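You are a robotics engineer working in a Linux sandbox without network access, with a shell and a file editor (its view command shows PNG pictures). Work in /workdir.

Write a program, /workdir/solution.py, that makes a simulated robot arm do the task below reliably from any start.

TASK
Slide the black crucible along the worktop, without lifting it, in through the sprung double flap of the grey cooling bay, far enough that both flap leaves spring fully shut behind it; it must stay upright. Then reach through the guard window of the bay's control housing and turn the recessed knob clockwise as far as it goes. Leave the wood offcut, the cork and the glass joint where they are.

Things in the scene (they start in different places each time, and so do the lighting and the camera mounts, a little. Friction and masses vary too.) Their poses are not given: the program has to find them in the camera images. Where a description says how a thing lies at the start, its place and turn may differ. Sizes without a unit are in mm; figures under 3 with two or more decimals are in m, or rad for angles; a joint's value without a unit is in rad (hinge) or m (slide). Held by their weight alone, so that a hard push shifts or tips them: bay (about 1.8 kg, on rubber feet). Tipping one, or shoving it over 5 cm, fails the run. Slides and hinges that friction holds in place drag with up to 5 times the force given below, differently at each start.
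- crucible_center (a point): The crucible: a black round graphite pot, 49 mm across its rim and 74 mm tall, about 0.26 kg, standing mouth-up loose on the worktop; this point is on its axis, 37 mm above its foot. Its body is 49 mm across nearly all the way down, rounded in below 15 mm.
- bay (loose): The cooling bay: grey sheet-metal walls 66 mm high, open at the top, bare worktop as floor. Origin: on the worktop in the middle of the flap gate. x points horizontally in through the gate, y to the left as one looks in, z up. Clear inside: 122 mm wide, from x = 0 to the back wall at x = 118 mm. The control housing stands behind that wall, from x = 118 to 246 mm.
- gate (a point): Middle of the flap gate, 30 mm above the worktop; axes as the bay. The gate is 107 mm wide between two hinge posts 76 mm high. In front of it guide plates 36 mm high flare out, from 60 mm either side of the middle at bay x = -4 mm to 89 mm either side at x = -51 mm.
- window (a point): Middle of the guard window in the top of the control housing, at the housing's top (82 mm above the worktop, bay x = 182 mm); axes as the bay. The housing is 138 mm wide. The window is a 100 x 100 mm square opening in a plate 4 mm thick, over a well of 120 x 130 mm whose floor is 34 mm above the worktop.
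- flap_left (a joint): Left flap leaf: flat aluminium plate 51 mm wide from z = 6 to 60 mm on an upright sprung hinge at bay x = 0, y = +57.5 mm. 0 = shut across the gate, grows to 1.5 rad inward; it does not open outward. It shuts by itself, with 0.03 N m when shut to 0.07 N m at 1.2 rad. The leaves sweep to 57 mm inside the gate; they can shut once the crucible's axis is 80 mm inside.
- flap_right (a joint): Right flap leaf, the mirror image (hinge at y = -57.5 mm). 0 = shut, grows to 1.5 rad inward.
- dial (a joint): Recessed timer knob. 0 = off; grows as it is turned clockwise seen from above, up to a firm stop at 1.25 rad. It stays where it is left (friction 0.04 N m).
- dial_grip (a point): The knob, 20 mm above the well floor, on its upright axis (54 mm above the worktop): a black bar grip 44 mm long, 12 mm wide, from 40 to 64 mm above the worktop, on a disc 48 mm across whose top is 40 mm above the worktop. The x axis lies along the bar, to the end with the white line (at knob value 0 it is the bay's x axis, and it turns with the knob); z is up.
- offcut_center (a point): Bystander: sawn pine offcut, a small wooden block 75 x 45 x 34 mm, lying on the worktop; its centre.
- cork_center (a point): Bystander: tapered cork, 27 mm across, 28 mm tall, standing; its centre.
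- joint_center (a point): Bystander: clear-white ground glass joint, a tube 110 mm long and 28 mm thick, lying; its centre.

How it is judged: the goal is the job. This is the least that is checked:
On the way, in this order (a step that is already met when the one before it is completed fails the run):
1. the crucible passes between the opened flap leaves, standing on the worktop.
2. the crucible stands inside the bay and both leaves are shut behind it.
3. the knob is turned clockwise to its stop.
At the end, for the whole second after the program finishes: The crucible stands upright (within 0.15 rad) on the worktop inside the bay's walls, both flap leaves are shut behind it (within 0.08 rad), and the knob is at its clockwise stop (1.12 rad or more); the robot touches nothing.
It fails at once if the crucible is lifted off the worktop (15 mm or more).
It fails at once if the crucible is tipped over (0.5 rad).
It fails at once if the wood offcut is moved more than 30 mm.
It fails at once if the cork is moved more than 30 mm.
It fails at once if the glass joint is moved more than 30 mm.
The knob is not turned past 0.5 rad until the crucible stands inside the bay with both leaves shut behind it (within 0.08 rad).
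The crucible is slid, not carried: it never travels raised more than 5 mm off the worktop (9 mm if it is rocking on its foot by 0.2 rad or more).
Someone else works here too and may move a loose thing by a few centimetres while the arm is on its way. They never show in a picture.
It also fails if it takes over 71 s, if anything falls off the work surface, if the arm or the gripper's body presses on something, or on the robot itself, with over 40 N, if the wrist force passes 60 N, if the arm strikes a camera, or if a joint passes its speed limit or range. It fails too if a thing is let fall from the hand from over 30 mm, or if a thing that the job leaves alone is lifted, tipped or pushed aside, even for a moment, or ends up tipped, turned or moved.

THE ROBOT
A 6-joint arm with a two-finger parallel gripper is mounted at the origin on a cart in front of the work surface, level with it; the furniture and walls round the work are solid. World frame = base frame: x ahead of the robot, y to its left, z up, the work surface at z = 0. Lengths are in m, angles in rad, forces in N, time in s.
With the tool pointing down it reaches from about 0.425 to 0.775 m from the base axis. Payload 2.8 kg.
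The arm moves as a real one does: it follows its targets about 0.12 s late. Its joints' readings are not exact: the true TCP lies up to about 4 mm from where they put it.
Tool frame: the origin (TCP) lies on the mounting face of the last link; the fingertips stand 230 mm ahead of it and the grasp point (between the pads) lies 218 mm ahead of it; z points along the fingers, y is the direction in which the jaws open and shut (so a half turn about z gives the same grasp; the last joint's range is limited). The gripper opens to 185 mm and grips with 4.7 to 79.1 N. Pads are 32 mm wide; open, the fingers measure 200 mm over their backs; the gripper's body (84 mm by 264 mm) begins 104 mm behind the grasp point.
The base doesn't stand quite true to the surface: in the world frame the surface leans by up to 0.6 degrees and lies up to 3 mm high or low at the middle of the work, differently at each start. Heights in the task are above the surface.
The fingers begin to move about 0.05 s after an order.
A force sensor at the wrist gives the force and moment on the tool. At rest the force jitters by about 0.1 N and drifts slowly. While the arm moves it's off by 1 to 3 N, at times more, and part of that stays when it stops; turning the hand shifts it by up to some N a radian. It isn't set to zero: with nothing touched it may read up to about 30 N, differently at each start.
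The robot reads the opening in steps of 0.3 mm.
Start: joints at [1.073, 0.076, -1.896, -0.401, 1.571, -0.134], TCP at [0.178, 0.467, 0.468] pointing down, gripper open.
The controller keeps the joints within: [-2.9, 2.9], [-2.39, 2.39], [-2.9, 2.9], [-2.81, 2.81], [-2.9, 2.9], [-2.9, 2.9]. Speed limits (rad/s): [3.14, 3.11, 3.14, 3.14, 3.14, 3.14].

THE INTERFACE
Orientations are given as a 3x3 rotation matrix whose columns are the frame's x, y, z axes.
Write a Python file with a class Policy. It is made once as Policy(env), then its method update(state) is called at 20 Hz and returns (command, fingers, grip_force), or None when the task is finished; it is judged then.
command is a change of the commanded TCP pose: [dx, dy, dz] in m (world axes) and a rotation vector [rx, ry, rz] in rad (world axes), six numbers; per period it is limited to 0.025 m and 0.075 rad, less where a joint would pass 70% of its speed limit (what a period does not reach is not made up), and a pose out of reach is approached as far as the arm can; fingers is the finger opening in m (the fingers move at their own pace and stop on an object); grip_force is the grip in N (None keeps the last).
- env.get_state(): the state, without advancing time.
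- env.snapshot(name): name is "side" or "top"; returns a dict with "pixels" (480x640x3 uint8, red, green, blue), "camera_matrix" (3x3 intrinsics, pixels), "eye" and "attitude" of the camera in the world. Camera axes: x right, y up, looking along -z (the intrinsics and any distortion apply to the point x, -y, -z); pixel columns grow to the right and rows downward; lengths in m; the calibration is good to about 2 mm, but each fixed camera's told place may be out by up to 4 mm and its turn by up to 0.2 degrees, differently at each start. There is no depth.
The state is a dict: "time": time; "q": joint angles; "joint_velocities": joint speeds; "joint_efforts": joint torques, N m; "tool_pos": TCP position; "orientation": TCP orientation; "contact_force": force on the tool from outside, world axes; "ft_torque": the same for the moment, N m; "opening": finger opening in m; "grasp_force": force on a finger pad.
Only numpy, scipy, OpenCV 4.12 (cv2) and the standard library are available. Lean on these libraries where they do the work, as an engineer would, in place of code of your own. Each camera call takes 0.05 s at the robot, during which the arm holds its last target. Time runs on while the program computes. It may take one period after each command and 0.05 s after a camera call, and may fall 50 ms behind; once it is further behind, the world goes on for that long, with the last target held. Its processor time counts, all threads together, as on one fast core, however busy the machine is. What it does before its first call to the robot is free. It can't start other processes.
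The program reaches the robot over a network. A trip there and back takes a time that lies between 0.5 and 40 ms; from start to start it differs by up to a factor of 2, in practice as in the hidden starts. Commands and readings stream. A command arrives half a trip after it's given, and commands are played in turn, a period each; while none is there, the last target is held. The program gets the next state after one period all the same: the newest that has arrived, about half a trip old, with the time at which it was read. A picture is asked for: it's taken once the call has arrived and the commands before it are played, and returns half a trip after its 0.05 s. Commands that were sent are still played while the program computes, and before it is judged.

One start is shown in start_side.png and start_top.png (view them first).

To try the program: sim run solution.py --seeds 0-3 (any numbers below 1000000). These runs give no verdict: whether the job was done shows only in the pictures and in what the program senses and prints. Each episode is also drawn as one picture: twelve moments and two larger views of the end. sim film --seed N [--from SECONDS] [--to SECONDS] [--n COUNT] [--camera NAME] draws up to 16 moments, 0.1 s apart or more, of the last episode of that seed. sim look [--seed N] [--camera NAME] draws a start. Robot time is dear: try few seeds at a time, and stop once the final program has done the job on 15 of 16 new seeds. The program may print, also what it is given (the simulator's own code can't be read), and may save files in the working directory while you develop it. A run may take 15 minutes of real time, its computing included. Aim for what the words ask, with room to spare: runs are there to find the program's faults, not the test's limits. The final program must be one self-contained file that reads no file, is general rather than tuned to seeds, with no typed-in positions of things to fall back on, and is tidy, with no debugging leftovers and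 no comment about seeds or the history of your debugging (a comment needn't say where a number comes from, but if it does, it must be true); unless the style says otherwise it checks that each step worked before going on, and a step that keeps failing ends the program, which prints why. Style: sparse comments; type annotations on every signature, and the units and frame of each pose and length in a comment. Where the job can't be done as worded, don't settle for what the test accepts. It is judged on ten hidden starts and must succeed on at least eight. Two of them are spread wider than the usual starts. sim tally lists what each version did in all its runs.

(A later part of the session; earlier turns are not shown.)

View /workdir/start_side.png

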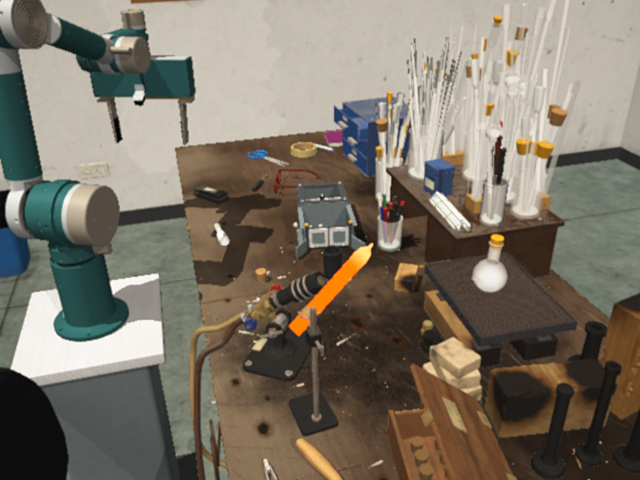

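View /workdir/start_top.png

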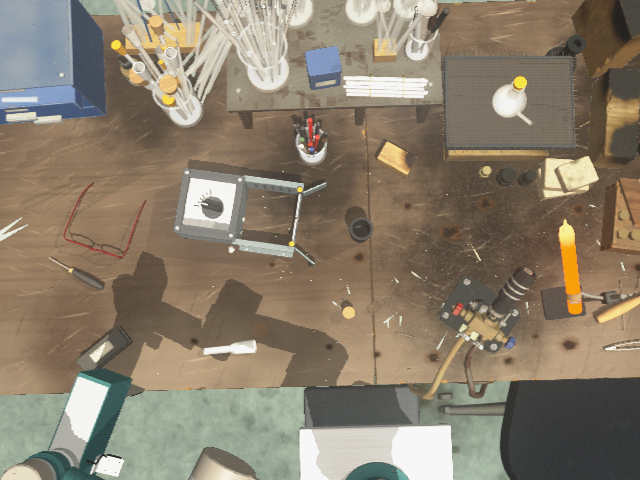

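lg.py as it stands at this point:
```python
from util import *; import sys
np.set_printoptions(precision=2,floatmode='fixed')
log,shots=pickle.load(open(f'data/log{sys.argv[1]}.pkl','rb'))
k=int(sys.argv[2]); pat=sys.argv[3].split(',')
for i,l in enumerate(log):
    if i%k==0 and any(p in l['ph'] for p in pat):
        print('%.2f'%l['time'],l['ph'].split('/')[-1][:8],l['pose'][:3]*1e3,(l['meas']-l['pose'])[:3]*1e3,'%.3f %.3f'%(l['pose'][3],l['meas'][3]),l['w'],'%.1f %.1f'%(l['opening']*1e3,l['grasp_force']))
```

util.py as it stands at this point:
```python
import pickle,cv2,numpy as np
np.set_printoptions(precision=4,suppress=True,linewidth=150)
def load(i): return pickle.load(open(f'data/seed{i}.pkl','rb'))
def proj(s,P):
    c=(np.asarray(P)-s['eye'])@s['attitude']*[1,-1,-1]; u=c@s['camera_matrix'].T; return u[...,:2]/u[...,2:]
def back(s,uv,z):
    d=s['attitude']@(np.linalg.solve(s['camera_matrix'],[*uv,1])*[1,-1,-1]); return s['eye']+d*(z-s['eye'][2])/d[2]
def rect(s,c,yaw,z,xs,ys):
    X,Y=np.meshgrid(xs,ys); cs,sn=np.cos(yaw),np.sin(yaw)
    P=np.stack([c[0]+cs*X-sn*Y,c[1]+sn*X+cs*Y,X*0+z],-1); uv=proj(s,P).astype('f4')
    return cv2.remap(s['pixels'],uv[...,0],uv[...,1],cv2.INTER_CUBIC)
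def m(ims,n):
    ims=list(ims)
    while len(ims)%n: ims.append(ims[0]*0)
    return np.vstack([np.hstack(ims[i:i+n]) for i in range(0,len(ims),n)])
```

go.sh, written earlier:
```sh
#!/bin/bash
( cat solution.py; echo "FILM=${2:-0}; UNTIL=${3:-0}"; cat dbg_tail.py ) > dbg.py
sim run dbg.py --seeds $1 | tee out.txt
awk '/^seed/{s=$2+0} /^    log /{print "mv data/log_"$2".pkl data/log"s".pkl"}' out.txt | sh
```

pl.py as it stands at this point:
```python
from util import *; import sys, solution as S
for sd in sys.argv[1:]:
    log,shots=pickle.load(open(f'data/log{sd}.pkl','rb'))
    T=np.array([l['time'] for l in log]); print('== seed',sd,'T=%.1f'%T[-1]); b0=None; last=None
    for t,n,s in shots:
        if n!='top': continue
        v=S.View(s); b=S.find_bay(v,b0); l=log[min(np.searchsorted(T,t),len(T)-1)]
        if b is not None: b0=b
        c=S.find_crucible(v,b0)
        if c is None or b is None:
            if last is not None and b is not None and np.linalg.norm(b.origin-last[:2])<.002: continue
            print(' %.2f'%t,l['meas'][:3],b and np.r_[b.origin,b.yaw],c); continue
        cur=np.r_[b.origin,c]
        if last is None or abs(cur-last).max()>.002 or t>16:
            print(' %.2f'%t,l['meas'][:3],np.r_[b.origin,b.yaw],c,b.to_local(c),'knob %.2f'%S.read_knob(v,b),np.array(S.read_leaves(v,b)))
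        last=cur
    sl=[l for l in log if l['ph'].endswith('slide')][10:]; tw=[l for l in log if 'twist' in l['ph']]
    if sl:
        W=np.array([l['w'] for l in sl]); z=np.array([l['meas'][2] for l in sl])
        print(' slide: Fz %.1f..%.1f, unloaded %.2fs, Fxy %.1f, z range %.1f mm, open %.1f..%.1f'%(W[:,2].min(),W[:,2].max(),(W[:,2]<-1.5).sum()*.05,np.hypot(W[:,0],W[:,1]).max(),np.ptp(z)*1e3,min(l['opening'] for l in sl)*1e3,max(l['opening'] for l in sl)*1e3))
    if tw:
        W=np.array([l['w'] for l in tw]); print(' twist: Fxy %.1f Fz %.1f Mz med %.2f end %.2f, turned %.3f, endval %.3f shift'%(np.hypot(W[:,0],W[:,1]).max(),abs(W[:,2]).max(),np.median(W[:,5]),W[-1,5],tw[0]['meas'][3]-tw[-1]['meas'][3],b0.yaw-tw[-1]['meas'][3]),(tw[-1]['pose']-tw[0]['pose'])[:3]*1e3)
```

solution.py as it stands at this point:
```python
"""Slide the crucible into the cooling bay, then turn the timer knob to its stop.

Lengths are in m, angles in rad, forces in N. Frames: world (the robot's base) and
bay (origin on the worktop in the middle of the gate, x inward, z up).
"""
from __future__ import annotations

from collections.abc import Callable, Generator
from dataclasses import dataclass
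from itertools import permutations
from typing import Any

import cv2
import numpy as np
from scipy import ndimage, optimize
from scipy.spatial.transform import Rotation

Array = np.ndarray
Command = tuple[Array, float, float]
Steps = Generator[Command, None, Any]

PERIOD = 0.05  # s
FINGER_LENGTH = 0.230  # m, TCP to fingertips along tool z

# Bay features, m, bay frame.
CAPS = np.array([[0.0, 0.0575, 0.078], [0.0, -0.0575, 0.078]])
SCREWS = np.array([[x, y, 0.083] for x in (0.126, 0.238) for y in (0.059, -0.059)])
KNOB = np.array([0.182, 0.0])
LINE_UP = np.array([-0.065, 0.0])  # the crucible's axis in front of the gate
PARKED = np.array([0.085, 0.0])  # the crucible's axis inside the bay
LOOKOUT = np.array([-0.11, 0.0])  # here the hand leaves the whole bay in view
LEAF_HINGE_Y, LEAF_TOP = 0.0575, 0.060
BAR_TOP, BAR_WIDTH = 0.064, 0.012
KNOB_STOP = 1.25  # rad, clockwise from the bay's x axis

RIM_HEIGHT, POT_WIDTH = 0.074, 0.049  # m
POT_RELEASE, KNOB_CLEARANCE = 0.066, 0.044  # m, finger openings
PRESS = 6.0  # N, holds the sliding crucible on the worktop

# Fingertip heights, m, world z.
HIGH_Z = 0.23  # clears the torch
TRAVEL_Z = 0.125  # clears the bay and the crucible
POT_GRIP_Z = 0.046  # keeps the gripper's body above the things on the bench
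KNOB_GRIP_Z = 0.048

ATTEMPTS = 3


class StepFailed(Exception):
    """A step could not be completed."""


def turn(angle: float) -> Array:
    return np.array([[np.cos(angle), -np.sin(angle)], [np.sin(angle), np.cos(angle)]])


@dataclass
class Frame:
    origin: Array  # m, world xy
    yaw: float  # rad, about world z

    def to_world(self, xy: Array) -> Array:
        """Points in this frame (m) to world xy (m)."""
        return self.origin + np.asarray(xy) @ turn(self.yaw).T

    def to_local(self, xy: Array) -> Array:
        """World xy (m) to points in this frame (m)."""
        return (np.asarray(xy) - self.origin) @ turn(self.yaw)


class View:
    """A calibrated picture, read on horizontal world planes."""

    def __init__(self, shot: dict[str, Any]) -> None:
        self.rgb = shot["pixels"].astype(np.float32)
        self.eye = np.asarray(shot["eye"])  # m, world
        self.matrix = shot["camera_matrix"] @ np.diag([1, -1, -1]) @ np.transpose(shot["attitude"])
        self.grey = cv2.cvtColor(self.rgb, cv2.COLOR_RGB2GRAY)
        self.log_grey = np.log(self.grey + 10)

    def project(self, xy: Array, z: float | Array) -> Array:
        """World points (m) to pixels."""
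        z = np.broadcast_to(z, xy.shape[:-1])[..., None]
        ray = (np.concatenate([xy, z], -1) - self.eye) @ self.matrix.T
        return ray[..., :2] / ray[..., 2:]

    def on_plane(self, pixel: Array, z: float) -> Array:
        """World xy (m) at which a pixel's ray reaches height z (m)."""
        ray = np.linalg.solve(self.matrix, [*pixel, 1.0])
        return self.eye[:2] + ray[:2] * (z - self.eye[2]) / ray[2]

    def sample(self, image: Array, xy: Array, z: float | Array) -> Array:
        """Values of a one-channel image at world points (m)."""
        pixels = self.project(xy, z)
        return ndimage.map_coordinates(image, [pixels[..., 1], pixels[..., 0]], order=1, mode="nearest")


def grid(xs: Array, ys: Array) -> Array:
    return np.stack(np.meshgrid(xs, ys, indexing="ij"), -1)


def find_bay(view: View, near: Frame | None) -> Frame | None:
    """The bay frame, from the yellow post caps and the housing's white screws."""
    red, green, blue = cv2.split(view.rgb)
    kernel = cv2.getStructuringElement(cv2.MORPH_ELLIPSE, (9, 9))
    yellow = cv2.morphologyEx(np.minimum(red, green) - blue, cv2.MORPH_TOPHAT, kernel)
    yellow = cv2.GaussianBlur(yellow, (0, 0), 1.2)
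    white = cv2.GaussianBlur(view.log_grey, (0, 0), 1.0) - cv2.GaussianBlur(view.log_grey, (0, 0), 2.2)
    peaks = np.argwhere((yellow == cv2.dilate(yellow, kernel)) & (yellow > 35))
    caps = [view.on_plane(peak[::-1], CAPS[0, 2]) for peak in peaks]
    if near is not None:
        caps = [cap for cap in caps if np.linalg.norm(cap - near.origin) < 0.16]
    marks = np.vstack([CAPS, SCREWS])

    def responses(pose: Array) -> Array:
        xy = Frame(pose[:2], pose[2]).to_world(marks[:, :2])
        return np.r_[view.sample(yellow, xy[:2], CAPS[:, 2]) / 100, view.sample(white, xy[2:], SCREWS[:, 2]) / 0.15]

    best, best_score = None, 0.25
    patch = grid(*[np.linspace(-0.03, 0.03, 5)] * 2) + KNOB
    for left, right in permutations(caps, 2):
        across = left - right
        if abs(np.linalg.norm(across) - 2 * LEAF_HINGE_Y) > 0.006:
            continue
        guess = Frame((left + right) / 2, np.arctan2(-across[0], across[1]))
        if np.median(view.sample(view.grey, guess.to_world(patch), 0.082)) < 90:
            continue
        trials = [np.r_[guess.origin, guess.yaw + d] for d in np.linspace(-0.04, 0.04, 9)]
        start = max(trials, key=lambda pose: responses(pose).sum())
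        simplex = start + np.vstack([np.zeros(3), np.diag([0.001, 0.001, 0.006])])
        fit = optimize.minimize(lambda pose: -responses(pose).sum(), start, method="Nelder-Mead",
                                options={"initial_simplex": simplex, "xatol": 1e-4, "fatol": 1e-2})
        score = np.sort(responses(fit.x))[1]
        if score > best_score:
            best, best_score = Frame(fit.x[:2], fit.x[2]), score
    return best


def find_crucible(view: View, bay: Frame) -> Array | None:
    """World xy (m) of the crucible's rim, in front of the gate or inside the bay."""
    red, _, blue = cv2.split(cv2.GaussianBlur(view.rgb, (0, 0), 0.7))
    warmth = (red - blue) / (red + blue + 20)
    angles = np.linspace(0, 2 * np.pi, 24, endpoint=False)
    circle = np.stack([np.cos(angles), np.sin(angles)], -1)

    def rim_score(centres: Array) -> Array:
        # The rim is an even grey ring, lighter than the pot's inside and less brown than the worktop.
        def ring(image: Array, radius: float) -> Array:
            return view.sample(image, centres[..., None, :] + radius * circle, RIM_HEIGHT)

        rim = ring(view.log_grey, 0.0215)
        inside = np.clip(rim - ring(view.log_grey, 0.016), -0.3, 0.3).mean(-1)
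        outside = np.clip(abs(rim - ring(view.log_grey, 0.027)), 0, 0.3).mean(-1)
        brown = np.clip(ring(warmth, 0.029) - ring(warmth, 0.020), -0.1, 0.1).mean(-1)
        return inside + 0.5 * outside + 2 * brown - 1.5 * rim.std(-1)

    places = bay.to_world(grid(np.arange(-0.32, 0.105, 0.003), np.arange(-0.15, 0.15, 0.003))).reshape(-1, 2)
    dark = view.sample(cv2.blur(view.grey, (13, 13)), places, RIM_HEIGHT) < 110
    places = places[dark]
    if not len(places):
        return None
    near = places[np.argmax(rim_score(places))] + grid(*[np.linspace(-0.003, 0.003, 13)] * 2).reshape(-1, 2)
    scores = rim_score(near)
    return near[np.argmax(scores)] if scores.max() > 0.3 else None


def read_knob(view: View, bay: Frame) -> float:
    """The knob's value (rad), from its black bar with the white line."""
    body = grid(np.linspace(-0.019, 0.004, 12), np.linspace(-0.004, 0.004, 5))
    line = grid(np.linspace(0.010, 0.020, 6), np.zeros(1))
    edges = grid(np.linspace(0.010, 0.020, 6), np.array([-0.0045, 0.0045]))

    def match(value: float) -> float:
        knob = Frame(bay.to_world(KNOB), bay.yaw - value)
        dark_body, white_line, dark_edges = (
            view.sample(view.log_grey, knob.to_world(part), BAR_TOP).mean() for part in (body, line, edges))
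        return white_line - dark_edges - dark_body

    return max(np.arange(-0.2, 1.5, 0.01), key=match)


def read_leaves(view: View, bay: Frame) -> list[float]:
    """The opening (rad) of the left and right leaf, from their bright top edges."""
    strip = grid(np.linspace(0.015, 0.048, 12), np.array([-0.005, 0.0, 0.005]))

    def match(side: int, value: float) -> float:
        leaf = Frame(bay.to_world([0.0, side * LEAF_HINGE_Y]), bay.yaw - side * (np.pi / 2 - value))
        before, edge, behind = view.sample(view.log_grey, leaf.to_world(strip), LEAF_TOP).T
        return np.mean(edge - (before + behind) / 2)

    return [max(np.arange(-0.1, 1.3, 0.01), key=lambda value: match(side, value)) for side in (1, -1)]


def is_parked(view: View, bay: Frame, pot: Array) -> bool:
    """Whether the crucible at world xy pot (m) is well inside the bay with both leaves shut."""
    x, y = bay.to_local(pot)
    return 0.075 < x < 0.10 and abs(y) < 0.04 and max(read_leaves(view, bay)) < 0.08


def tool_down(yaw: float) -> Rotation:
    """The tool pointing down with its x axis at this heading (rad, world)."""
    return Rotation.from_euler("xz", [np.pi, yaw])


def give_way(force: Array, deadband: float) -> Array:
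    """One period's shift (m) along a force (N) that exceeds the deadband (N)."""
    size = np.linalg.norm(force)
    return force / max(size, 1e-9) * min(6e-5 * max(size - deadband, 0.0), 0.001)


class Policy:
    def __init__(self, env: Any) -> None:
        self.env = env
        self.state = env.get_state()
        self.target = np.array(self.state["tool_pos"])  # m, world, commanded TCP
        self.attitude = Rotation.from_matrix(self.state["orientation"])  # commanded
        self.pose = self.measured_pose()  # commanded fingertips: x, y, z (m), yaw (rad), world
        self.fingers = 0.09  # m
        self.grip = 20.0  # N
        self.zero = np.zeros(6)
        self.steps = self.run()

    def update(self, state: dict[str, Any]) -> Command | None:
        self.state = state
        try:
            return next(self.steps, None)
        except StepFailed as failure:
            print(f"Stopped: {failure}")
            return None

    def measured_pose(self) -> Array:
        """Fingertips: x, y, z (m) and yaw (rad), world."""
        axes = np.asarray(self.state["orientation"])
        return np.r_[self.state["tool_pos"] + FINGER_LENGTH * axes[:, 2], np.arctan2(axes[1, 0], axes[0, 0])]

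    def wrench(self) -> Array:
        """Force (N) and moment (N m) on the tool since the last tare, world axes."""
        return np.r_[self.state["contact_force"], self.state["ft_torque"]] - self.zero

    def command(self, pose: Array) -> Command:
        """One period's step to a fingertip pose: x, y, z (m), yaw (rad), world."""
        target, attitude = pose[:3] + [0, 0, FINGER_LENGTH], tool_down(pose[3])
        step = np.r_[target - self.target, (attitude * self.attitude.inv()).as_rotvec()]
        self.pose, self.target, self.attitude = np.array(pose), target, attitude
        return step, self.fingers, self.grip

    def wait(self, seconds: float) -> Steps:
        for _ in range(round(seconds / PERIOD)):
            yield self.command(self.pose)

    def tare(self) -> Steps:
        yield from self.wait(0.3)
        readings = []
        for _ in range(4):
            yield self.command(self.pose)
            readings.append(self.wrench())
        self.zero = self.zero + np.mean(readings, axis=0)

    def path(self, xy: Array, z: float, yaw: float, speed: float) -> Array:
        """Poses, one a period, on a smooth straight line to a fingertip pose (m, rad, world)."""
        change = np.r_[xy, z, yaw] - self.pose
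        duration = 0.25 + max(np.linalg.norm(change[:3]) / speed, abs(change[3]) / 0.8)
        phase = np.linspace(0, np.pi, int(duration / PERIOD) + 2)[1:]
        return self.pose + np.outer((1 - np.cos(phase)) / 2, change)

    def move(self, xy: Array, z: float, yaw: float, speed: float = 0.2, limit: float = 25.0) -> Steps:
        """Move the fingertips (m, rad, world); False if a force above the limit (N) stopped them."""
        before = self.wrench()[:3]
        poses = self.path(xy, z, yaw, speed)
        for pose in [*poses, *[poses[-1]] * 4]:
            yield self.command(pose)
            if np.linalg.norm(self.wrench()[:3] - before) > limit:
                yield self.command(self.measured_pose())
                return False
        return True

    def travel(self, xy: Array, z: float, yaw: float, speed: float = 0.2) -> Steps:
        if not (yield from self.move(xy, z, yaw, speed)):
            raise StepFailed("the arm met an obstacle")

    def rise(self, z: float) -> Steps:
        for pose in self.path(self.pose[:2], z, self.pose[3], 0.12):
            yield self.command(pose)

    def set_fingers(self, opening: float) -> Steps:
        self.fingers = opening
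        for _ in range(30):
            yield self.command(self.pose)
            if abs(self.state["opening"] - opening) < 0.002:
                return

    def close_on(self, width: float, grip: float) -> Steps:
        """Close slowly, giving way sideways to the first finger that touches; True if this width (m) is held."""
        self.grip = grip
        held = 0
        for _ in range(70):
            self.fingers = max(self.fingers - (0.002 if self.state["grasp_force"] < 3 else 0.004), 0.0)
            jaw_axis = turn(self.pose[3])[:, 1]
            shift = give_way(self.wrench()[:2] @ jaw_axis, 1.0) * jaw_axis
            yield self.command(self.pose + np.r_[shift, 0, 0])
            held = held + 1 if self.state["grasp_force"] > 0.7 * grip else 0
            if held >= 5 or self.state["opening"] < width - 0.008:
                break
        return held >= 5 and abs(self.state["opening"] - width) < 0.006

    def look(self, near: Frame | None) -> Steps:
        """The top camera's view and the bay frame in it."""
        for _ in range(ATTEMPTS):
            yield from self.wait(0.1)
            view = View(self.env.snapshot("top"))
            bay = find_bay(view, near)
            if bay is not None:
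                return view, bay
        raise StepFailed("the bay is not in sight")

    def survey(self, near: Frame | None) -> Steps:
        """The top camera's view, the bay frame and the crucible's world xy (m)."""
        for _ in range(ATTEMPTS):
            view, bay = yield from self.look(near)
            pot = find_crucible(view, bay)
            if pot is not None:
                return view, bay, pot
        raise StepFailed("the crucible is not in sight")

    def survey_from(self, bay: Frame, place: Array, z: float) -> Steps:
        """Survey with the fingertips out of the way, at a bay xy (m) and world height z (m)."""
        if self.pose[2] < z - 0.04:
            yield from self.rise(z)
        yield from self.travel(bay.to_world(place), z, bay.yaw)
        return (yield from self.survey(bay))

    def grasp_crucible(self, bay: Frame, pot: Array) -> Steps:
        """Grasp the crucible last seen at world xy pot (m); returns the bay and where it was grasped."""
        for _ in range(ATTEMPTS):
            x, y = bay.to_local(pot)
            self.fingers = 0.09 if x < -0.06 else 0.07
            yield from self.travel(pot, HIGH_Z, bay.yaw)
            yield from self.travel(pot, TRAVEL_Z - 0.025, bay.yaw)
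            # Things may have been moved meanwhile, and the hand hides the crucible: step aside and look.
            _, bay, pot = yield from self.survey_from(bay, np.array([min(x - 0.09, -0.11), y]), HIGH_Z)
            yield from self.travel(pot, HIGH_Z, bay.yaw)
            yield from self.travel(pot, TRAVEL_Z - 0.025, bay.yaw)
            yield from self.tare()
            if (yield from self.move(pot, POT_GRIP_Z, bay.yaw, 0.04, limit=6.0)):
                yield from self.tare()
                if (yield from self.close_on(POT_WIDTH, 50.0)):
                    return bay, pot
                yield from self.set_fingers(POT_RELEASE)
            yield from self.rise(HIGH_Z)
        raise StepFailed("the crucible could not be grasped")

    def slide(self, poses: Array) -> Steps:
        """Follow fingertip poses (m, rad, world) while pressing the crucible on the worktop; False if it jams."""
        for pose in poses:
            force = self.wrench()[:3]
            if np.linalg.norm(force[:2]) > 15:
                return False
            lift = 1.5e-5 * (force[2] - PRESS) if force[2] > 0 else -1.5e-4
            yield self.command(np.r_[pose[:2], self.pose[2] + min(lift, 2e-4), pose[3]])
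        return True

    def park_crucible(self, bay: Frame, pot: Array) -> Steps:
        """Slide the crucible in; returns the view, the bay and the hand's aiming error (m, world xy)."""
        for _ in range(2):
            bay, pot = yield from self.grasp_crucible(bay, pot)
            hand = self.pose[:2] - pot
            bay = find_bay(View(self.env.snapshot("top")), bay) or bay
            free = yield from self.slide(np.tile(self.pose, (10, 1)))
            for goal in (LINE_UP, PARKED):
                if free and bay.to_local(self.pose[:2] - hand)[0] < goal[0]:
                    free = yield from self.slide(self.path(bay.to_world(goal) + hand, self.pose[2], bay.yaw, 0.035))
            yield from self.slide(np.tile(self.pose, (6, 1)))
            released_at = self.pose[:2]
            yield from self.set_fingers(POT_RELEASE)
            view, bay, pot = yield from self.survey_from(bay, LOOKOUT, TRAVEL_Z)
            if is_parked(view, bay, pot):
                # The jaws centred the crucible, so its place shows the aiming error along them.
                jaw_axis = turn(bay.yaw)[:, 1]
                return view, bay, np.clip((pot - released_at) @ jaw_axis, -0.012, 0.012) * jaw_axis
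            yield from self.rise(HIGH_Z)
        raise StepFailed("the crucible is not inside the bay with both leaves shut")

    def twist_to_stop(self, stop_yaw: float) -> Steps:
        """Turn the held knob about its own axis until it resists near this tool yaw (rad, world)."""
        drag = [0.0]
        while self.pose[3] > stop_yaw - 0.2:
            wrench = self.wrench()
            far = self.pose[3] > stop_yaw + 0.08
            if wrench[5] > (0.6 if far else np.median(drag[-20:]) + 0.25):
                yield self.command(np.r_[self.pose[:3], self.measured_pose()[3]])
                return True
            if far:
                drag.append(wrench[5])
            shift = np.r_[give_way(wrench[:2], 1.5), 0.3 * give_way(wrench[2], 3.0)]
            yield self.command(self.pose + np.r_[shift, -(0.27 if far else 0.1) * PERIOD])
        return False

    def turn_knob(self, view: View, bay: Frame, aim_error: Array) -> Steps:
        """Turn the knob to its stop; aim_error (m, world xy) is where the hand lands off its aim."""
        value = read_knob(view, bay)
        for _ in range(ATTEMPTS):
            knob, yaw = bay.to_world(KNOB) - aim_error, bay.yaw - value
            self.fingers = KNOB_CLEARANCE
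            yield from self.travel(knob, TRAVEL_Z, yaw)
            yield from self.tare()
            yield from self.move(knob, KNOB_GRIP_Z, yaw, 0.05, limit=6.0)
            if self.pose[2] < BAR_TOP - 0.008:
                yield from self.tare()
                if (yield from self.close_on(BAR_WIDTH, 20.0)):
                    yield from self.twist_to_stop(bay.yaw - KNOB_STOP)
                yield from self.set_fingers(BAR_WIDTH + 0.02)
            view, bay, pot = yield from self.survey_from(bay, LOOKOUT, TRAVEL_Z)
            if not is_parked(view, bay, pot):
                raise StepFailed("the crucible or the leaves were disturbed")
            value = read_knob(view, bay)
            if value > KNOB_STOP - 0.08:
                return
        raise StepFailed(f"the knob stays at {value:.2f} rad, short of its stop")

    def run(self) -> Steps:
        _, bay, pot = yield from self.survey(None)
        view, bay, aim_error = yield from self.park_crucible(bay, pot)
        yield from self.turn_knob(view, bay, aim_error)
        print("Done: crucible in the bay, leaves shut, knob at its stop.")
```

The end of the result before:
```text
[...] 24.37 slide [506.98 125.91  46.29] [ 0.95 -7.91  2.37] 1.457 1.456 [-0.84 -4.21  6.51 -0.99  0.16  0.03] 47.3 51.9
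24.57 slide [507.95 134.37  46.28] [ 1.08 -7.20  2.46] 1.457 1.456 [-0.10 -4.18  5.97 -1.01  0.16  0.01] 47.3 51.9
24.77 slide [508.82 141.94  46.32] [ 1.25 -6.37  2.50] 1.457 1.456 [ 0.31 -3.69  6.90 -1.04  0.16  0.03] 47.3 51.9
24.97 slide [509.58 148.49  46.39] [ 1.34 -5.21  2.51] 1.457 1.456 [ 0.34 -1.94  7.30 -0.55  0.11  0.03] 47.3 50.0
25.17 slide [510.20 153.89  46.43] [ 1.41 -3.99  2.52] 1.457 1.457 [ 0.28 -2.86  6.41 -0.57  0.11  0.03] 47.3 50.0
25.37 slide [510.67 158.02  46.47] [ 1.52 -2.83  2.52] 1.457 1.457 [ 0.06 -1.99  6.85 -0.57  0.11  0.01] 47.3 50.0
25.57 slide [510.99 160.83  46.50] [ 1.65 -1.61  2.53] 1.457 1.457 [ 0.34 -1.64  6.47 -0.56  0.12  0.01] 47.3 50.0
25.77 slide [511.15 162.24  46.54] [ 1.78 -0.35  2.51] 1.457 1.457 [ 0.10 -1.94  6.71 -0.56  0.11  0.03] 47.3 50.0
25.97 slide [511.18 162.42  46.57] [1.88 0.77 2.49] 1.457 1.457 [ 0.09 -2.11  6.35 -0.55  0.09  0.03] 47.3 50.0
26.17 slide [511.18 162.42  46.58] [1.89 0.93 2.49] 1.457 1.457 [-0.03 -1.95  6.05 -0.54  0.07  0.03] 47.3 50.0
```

```bash
cd /workdir; python3 lg.py 6 1 turn_knob | awk '$1>38.4 && $1<40.6'; python3 lg.py 4 1 turn_knob | grep -B14 -A12 -m1 set_fing
```

View /workdir/pics/part_0_6.png

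```text
38.45 twist_to [585.44 180.67  47.66] [1.53 1.00 1.16] 0.206 0.225 [ 0.99 -0.32  8.49  0.08  0.20 -0.22] 11.9 20.0
38.50 twist_to [585.44 180.67  47.77] [1.53 0.99 1.05] 0.201 0.220 [ 0.79 -0.08  8.74  0.07  0.22 -0.25] 11.9 20.0
38.55 twist_to [585.44 180.67  47.86] [1.53 0.98 0.95] 0.196 0.215 [ 0.58  0.00  8.48  0.05  0.23 -0.22] 11.9 20.0
38.60 twist_to [585.44 180.67  47.96] [1.55 0.97 0.87] 0.191 0.210 [ 1.24 -0.19  8.28  0.02  0.23 -0.25] 11.9 20.0
38.65 twist_to [585.44 180.67  48.07] [1.55 0.96 0.75] 0.186 0.205 [ 0.98 -0.21  8.90  0.03  0.25 -0.23] 11.9 20.0
38.70 twist_to [585.44 180.67  48.17] [1.55 0.95 0.65] 0.181 0.200 [ 1.08 -0.62  8.79  0.02  0.24 -0.24] 11.9 20.0
38.75 twist_to [585.49 180.66  48.28] [1.48 0.94 0.53] 0.176 0.195 [ 2.34 -0.38  9.28  0.08 -0.07 -0.23] 11.9 20.0
38.80 twist_to [585.54 180.67  48.40] [1.43 0.93 0.41] 0.171 0.190 [ 2.30  0.16  9.56  0.11 -0.16 -0.23] 11.9 20.0
38.85 twist_to [585.63 180.68  48.53] [1.33 0.90 0.28] 0.166 0.185 [ 3.08  0.40 10.03  0.14 -0.29 -0.24] 11.9 20.0
38.90 twist_to [585.77 180.69  48.65] [1.17 0.87 0.14] 0.161 0.180 [ 3.85  0.42 10.02  0.18 -0.44 -0.25] 11.9 20.0
38.95 twist_to [585.97 180.71  48.78] [0.98 0.84 0.02] 0.156 0.175 [ 4.75  0.49  9.92  0.25 -0.72 -0.15] 11.9 20.0
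39.00 twist_to [586.21 180.76  48.91] [ 0.73  0.78 -0.12] 0.151 0.171 [ 5.46  0.96 10.23  0.25 -1.03 -0.04] 11.9 20.0
39.05 twist_to [586.40 180.79  49.03] [ 0.56  0.75 -0.23] 0.146 0.166 [ 4.69  0.73  9.81  0.19 -0.88  0.07] 11.9 20.0
39.10 twist_to [586.40 180.79  49.03] [ 0.56  0.75 -0.23] 0.161 0.161 [ 4.14  0.62  9.17  0.13 -0.76  0.13] 11.9 20.1
39.15 set_fing [586.40 180.79  49.03] [ 0.57  0.75 -0.23] 0.161 0.156 [ 3.88  0.18  9.03  0.09 -0.65  0.19] 12.2 20.2
39.20 set_fing [586.40 180.79  49.03] [ 0.58  0.75 -0.23] 0.161 0.155 [ 3.47 -0.40  8.61  0.07 -0.57  0.21] 12.2 20.2
39.25 set_fing [586.40 180.79  49.03] [-0.01  0.62 -0.79] 0.161 0.155 [ 0.35 -0.24 -0.99 -0.06  0.08 -0.41] 14.2 0.0
39.30 set_fing [586.40 180.79  49.03] [-0.68  0.50 -1.28] 0.161 0.156 [ 0.54 -0.71 -0.35 -0.03  0.02 -0.42] 21.2 0.0
39.35 set_fing [586.40 180.79  49.03] [-1.00  0.35 -1.54] 0.161 0.158 [ 1.05 -0.89 -0.05 -0.02  0.02 -0.42] 27.8 0.0
39.40 rise [586.40 180.79  49.61] [-1.22  0.15 -2.33] 0.161 0.159 [ 0.28 -0.83  0.05 -0.03  0.01 -0.43] 30.5 0.0
39.45 rise [586.40 180.79  51.32] [-1.39 -0.01 -4.20] 0.161 0.159 [ 0.52 -0.73  0.08 -0.04  0.02 -0.44] 31.4 0.0
39.50 rise [586.40 180.79  54.12] [-1.47 -0.14 -7.06] 0.161 0.160 [ 0.77 -0.74 -0.19 -0.03  0.04 -0.42] 31.8 0.0
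39.55 rise [586.40 180.79  57.92] [ -1.37  -0.20 -10.34] 0.161 0.160 [ 0.92 -1.14 -0.69 -0.02  0.02 -0.42] 31.8 0.0
39.60 rise [586.40 180.79  62.60] [ -1.22  -0.23 -13.61] 0.161 0.160 [ 0.65 -0.58 -0.95 -0.04  0.01 -0.43] 32.1 0.0
39.65 rise [586.40 180.79  68.02] [ -1.03  -0.23 -16.55] 0.161 0.160 [ 0.48 -0.77 -1.23 -0.03  0.02 -0.44] 32.1 0.0
39.70 rise [586.40 180.79  74.02] [ -0.77  -0.20 -18.94] 0.161 0.160 [ 0.21 -1.47 -2.37 -0.02  0.02 -0.41] 32.1 0.0
39.75 rise [586.40 180.79  80.42] [ -0.47  -0.15 -20.69] 0.161 0.160 [ 0.23 -0.80 -1.81 -0.03  0.01 -0.41] 32.1 0.0
39.80 rise [586.40 180.79  87.02] [ -0.15  -0.09 -21.80] 0.161 0.161 [ 0.53 -0.43  0.05 -0.03  0.02 -0.42] 32.1 0.0
39.85 rise [586.40 180.79  93.61] [  0.14  -0.03 -22.32] 0.161 0.161 [-0.68 -0.22  0.44 -0.01 -0.01 -0.42] 32.1 0.0
39.90 rise [586.40 180.79 100.01] [  0.34   0.01 -22.31] 0.161 0.161 [ 0.82 -0.48 -0.89 -0.01  0.01 -0.42] 32.1 0.0
39.95 rise [586.40 180.79 106.01] [  0.46   0.03 -21.73] 0.161 0.161 [ 1.38 -1.27 -1.69 -0.02  0.01 -0.42] 32.1 0.0
40.00 rise [586.40 180.79 111.43] [  0.55   0.05 -20.48] 0.161 0.161 [ 2.21 -0.93 -0.00 -0.03  0.01 -0.41] 32.1 0.0
40.05 rise [586.40 180.79 116.11] [  0.68   0.07 -18.55] 0.161 0.161 [ 1.84 -0.77  0.28 -0.03  0.01 -0.42] 32.1 0.0
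40.10 rise [586.40 180.79 119.91] [  0.81   0.10 -15.99] 0.161 0.161 [ 1.17 -0.86  0.50 -0.01  0.01 -0.43] 32.1 0.0
40.15 rise [586.40 180.79 122.71] [  0.95   0.12 -12.88] 0.161 0.161 [ 0.47 -1.06  2.10 -0.03  0.03 -0.41] 32.1 0.0
40.20 rise [586.40 180.79 124.42] [ 1.07  0.15 -9.33] 0.161 0.161 [-0.02 -1.35  2.14 -0.03  0.02 -0.43] 32.1 0.0
40.25 rise [586.40 180.79 125.00] [ 1.17  0.17 -5.49] 0.161 0.161 [ 0.87 -0.91  0.88 -0.00  0.01 -0.41] 32.1 0.0
40.30 move [586.36 180.32 125.00] [ 1.24  0.64 -2.16] 0.163 0.161 [-0.29 -1.37  1.38 -0.00  0.03 -0.42] 32.1 0.0
40.35 move [586.26 178.92 125.00] [1.32 2.05 0.02] 0.170 0.161 [ 0.45 -1.31  0.48 -0.02  0.03 -0.42] 32.1 0.0
40.40 move [586.08 176.59 125.00] [1.37 4.34 1.06] 0.181 0.162 [ 0.62 -0.98  0.31 -0.00  0.02 -0.43] 32.1 0.0
40.45 move [585.84 173.36 125.00] [1.38 7.22 1.17] 0.196 0.164 [-0.01 -0.05 -0.49  0.02  0.04 -0.43] 32.1 0.0
40.50 move [585.53 169.23 125.00] [ 1.89 10.43  1.32] 0.215 0.170 [ 0.72 -0.98 -0.53  0.02  0.04 -0.41] 32.1 0.0
40.55 move [585.15 164.25 125.00] [ 2.89 13.76  1.89] 0.238 0.179 [ 1.84 -0.30 -0.21  0.04  0.00 -0.43] 32.1 0.0
37.67 twist_to [623.40 282.07  47.49] [ 0.23 -0.33  1.53] 0.132 0.149 [-2.75 -0.51 -9.07 -0.47  0.65  0.19] 11.9 19.9
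37.73 twist_to [623.34 282.05  47.40] [ 0.54 -0.23  1.63] 0.127 0.144 [-2.47 -0.68 -8.39 -0.52  0.68  0.19] 11.9 19.9
37.77 twist_to [623.26 282.02  47.31] [ 0.81 -0.13  1.70] 0.122 0.139 [-2.66 -1.30 -7.74 -0.56  0.74  0.19] 11.9 19.9
37.83 twist_to [623.16 281.98  47.22] [ 1.09 -0.04  1.80] 0.117 0.134 [-3.17 -0.99 -7.93 -0.56  0.75  0.19] 11.9 19.9
37.88 twist_to [623.02 281.93  47.13] [1.37 0.05 1.89] 0.112 0.129 [-3.61 -1.46 -8.27 -0.57  0.76  0.18] 11.9 19.9
37.92 twist_to [622.91 281.89  47.02] [1.62 0.15 2.01] 0.107 0.124 [-3.35 -1.25 -8.73 -0.57  0.73  0.18] 11.9 19.9
37.98 twist_to [622.84 281.86  46.90] [1.79 0.22 2.12] 0.102 0.119 [-2.47 -1.07 -9.63 -0.55  0.64  0.18] 11.9 19.9
38.02 twist_to [622.79 281.85  46.76] [1.97 0.27 2.28] 0.097 0.114 [ -2.27  -0.54 -11.01  -0.48   0.54   0.18] 11.9 19.9
38.08 twist_to [622.78 281.84  46.61] [2.10 0.31 2.45] 0.092 0.109 [ -1.54  -0.77 -11.48  -0.44   0.45   0.18] 11.9 19.9
38.12 twist_to [622.76 281.83  46.45] [2.23 0.36 2.60] 0.087 0.104 [ -1.64  -0.83 -11.79  -0.41   0.44   0.19] 11.9 19.9
38.17 twist_to [622.73 281.82  46.31] [2.35 0.40 2.73] 0.082 0.099 [ -2.03  -0.48 -10.64  -0.47   0.51   0.17] 11.9 19.9
38.23 twist_to [622.68 281.81  46.23] [2.40 0.41 2.78] 0.077 0.094 [-2.29 -0.71 -7.53 -0.43  0.59  0.21] 11.9 19.9
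38.27 twist_to [622.64 281.81  46.17] [2.45 0.39 2.83] 0.072 0.090 [-2.12 -0.04 -6.42 -0.39  0.59  0.33] 11.9 19.9
38.33 twist_to [622.64 281.81  46.17] [2.44 0.40 2.81] 0.085 0.085 [-1.64 -0.51 -5.07 -0.39  0.52  0.43] 11.9 20.0
38.38 set_fing [622.64 281.81  46.17] [2.44 0.39 2.79] 0.085 0.080 [-1.04 -0.35 -3.53 -0.37  0.41  0.49] 11.9 20.0
38.42 set_fing [622.64 281.81  46.17] [2.43 0.38 2.78] 0.085 0.078 [-0.66 -0.15 -2.15 -0.32  0.29  0.54] 12.2 20.0
38.48 set_fing [622.64 281.81  46.17] [2.58 0.45 2.93] 0.085 0.078 [-0.24  0.89  0.34  0.01 -0.03  0.04] 14.2 0.0
38.52 set_fing [622.64 281.81  46.17] [2.66 0.48 2.98] 0.085 0.079 [-0.32  0.84  0.07  0.01 -0.03  0.03] 20.9 0.0
38.58 set_fing [622.64 281.81  46.17] [2.66 0.48 2.99] 0.085 0.081 [ 0.53  0.88 -0.03  0.02 -0.05  0.04] 27.8 0.0
38.62 rise [622.64 281.81  46.71] [2.41 0.39 2.21] 0.085 0.081 [ 0.08  0.64 -0.15  0.02 -0.04  0.05] 30.5 0.0
38.67 rise [622.64 281.81  48.30] [2.10 0.29 0.32] 0.085 0.082 [-0.39  0.63 -0.20  0.01 -0.01  0.04] 31.4 0.0
38.73 rise [622.64 281.81  50.92] [ 1.89  0.22 -2.50] 0.085 0.083 [ 0.04  0.69 -0.22  0.02 -0.03  0.05] 31.8 0.0
38.77 rise [622.64 281.81  54.48] [ 1.85  0.20 -6.11] 0.085 0.083 [-0.08  0.83 -0.10  0.01 -0.03  0.04] 31.8 0.0
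38.83 rise [622.64 281.81  58.89] [  1.40   0.05 -10.79] 0.085 0.083 [-0.47  0.85 -0.09  0.03 -0.06  0.03] 32.1 0.0
38.88 rise [622.64 281.81  64.03] [ -0.00  -0.42 -16.07] 0.085 0.083 [-0.72  0.77 -1.33  0.02 -0.05  0.04] 32.1 0.0
38.92 rise [622.64 281.81  69.75] [ -1.34  -0.88 -20.36] 0.085 0.084 [-0.56  0.23 -1.07  0.00 -0.06  0.04] 32.1 0.0
38.98 rise [622.64 281.81  75.91] [ -2.45  -1.25 -23.49] 0.085 0.084 [-0.82  0.37 -1.58 -0.01 -0.01  0.04] 32.1 0.0
```

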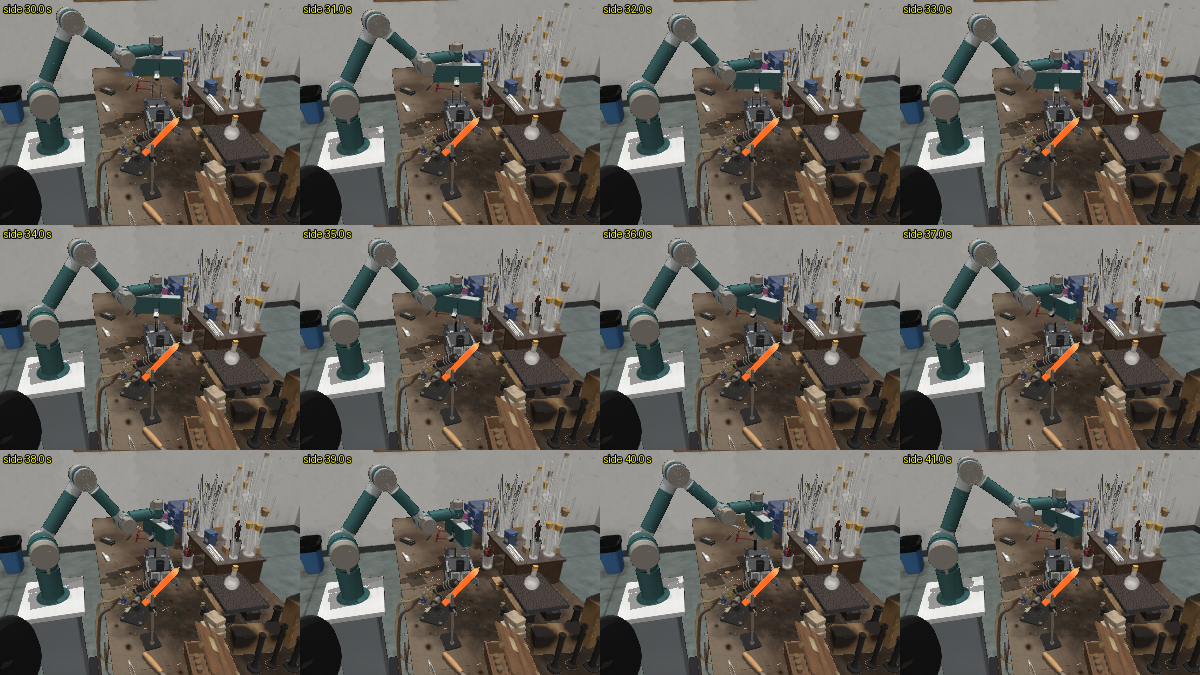

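```bash
cd /workdir; python3 - <<'E'
s=open('solution.py').read()
i=s.index("    def twist_to_stop"); j=s.index("    def turn_knob")
s=s[:i]+'''    def twist_to_stop(self, stop_yaw: float) -> Steps:
        """Turn the knob about its own axis until it resists, near this tool yaw (rad, world)."""
        # The jaws form a loose slot: clamped on the bar they could pull the bay off its feet.
        self.fingers, self.grip = BAR_WIDTH + 0.002, 25.0
        yield from self.wait(0.2)
        moments = [self.wrench()[5]] * 20
        while self.pose[3] > stop_yaw - 0.3:
            wrench = self.wrench()
            far = self.pose[3] > stop_yaw + 0.04
            if wrench[5] - np.median(moments[-20:]) > (0.5 if far else 0.22):
                yield self.command(np.r_[self.pose[:3], self.measured_pose()[3]])
                return
            moments.append(wrench[5])
            shift = np.r_[give_way(wrench[:2], 1.5), 0.5 * give_way(wrench[2] - 2.0, 3.0)]
            yield self.command(self.pose + np.r_[shift, -(0.3 if far else 0.1) * PERIOD])

'''+s[j:]
s=s.replace("self.close_on(BAR_WIDTH, 20.0)","self.close_on(BAR_WIDTH, 10.0)")
s=s.replace("else -1.5e-4","else -2.5e-4").replace("PRESS = 6.0","PRESS = 8.0")
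i=s.index("            free = yield from self.slide(np.tile"); j=s.index("            yield from self.set_fingers(POT_RELEASE)\n            view")
s=s[:i]+'''            goals = [LINE_UP, PARKED] if bay.to_local(pot)[0] < LINE_UP[0] else [PARKED]
            yield from self.slide_through(bay.to_world(goals) + hand, bay.yaw)
            released_at = self.measured_pose()[:2]
'''+s[j:]
s=s.replace("    def park_crucible",'''    def slide_through(self, goals: Array, yaw: float) -> Steps:
        """Slide by way of fingertip xy goals (m, world) at a yaw (rad), giving up at a jam."""
        yield from self.slide(np.tile(self.pose, (10, 1)))
        for goal in goals:
            if not (yield from self.slide(self.path(goal, self.pose[2], yaw, 0.035))):
                return
        yield from self.slide(np.tile(self.pose, (5, 1)))
        shortfall = goals[-1] - self.measured_pose()[:2]
        yield from self.slide(self.path(self.pose[:2] + shortfall, self.pose[2], yaw, 0.02))
        yield from self.slide(np.tile(self.pose, (5, 1)))

    def park_crucible''')
open('solution.py','w').write(s)
E
cat > df.py <<'E'
from util import *; import sys
A=[]
for sd in sys.argv[1:]:
    log,shots=pickle.load(open(f'data/log{sd}.pkl','rb')); t=[s for s in shots if s[1]=='top']
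    A.append((t[0][2]['pixels']//2+t[-1][2]['pixels']//2)[90:400,110:520,::-1])
cv2.imwrite('z.png',m(A,4))
E
./go.sh 4,6,8,9,11,13 8 12 | grep -v -E "drawn|printed|log"; python3 pl.py 4 6 8 9 11 13; sim tally; python3 df.py 0 1 2 3 4 5 6 7 8 9 11 13
```

View /workdir/z.png

```text
seed 4: ran (44.3 s, 0.4 s of it while the program computed)
  peaks (forces smoothed over 0.04 s; joint_speed as a share of its limit): {'wrist_N': 13.7, 'joint_speed': 0.46}
    Done: crucible in the bay, leaves shut, knob at its stop.
seed 6: ran (44.22 s, 0.41 s of it while the program computed)
  peaks (forces smoothed over 0.04 s; joint_speed as a share of its limit): {'wrist_N': 13.84, 'joint_speed': 0.47}
    Done: crucible in the bay, leaves shut, knob at its stop.
seed 8: ran (44.38 s, 0.24 s of it while the program computed)
  peaks (forces smoothed over 0.04 s; joint_speed as a share of its limit): {'wrist_N': 17.1, 'joint_speed': 0.46}
    Done: crucible in the bay, leaves shut, knob at its stop.
seed 9: ran (45.15 s, 0.4 s of it while the program computed)
  peaks (forces smoothed over 0.04 s; joint_speed as a share of its limit): {'wrist_N': 16.03, 'joint_speed': 0.46}
    Done: crucible in the bay, leaves shut, knob at its stop.
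seed 11: ran (45.73 s, 0.45 s of it while the program computed)
  peaks (forces smoothed over 0.04 s; joint_speed as a share of its limit): {'wrist_N': 13.35, 'joint_speed': 0.47}
    Done: crucible in the bay, leaves shut, knob at its stop.
seed 13: ran (12.57 s, 0.4 s of it while the program computed)
  peaks (forces smoothed over 0.04 s; joint_speed as a share of its limit): {'wrist_N': 2.91, 'joint_speed': 0.27}
    Stopped: the crucible is not in sight
6 run
== seed 4 T=42.7
 0.09 [0.1777 0.4669 0.2377] [0.5762 0.1062 1.3566] [ 0.5535 -0.0463] [-0.1539 -0.0102] knob 0.27 [-0. -0.]
 3.12 [0.4211 0.1326 0.2326] None [ 0.5535 -0.0463]
 28.36 [ 0.553  -0.0006  0.1258] [0.5762 0.1062 1.3567] [0.5884 0.1895] [0.084  0.0058] knob 0.27 [-0. -0.]
 42.74 [0.5532 0.0002 0.126 ] [0.5754 0.1057 1.3534] [0.5884 0.1895] [0.0846 0.0054] knob 1.23 [0.01 0.01]
 slide: Fz 5.5..13.3, unloaded 0.00s, Fxy 8.0, z range 0.6 mm, open 46.7..46.7
 twist: Fxy 7.6 Fz 12.0 Mz med 0.16 end 0.43, turned 1.068, endval 1.335 shift [ 0.5776 -0.7067 -1.3314]
== seed 6 T=42.7
 0.09 [0.1777 0.4669 0.2377] [0.5715 0.0018 1.5086] [ 0.553  -0.1244] [-0.1271  0.0106] knob 0.20 [-0.03 -0.02]
 3.67 [0.4481 0.0395 0.2317] None [ 0.5528 -0.1241]
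 28.08 [ 0.5647 -0.1072  0.1259] [0.5715 0.0018 1.5086] [0.5772 0.0867] [ 0.085  -0.0005] knob 0.20 [-0.03 -0.02]
 42.67 [ 0.5646 -0.1078  0.1264] [0.5714 0.0018 1.5082] [0.5772 0.0866] [ 0.085  -0.0005] knob 1.25 [-0.03 -0.02]
 slide: Fz 5.3..14.3, unloaded 0.00s, Fxy 6.7, z range 0.2 mm, open 46.7..46.7
 twist: Fxy 6.1 Fz 7.1 Mz med -0.06 end 0.06, turned 1.142, endval 1.341 shift [ 1.5878 -1.3002 -0.627 ]
== seed 8 T=42.9
 0.09 [0.1777 0.4669 0.2377] [0.5753 0.1174 1.7091] [ 0.6036 -0.0151] [-0.1351 -0.0099] knob -0.04 [-0.01 -0.01]
 27.68 [0.5903 0.0089 0.1259] [0.5752 0.1174 1.7087] [0.563  0.2006] [0.0841 0.0006] knob -0.04 [-0.01 -0.  ]
 42.91 [0.5902 0.0084 0.1264] [0.5751 0.1174 1.7082] [0.5629 0.2011] [0.0846 0.0006] knob 1.27 [-0.01 -0.  ]
 slide: Fz -2.9..17.0, unloaded 0.40s, Fxy 7.4, z range 0.4 mm, open 47.0..47.0
 twist: Fxy 7.6 Fz 16.8 Mz med 0.03 end 0.26, turned 1.367, endval 1.326 shift [ 4.0955 -0.6296 -0.8166]
== seed 9 T=43.7
 0.09 [0.1777 0.4669 0.2377] [0.609  0.0907 1.7089] [ 0.596 -0.059] [-0.1464  0.0336] knob 0.01 [-0.01 -0.01]
 28.43 [ 0.6243 -0.0176  0.1258] [0.6092 0.0907 1.7096] [0.6029 0.1753] [ 0.0846 -0.0054] knob 0.00 [-0.01 -0.01]
 43.66 [ 0.6243 -0.0183  0.1265] [0.6092 0.0907 1.7096] [0.6029 0.1753] [ 0.0846 -0.0054] knob 1.28 [-0.01 -0.01]
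 slide: Fz 0.7..14.4, unloaded 0.00s, Fxy 9.5, z range 0.9 mm, open 47.0..47.0
 twist: Fxy 5.5 Fz 3.7 Mz med 0.15 end 0.47, turned 1.337, endval 1.337 shift [ 3.865  -1.8544 -0.5829]
== seed 11 T=44.2
 0.09 [0.1777 0.4669 0.2377] [0.5528 0.041  1.332 ] [ 0.4752 -0.1338] [-0.1882  0.034 ] knob 0.23 [-0.01 -0.  ]
 3.21 [0.3538 0.105  0.2314] None [ 0.4757 -0.1338]
 29.75 [ 0.527  -0.0652  0.1258] [0.5528 0.041  1.332 ] [0.5653 0.1236] [0.0832 0.0073] knob 0.23 [-0.01 -0.  ]
 44.23 [ 0.527  -0.0659  0.1259] [0.5528 0.041  1.332 ] [0.5648 0.1231] [0.0826 0.0077] knob 1.30 [-0.01 -0.  ]
 slide: Fz 6.4..12.8, unloaded 0.00s, Fxy 7.6, z range 0.4 mm, open 47.0..47.0
 twist: Fxy 4.0 Fz 7.6 Mz med 0.17 end 0.41, turned 1.109, endval 1.339 shift [ 0.2285 -2.3527  1.6603]
== seed 13 T=10.9
 0.09 [0.1777 0.4669 0.2377] [0.5908 0.0153 1.4438] [ 0.5325 -0.1735] [-0.1946  0.0339] knob 0.22 [-0.01 -0.  ]
version 1, grab.py: 14 runs, on seeds 0-13; peak wrist force 0 N, highest fall 0 mm, largest shift of a thing to be left alone 2 mm
version 2, dbg.py: 2 runs, on seeds 0-1; peak wrist force 18 N, highest fall 0 mm, largest shift of a thing to be left alone 2 mm
version 3, dbg.py: 6 runs, on seeds 2-7; peak wrist force 18 N, highest fall 0 mm, largest shift of a thing to be left alone 2 mm
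version 4, dbg.py: 6 runs, on seeds 4,6,8-9,11,13; peak wrist force 17 N, highest fall 0 mm, largest shift of a thing to be left alone 2 mm
The program as it stands hasn't run.
```

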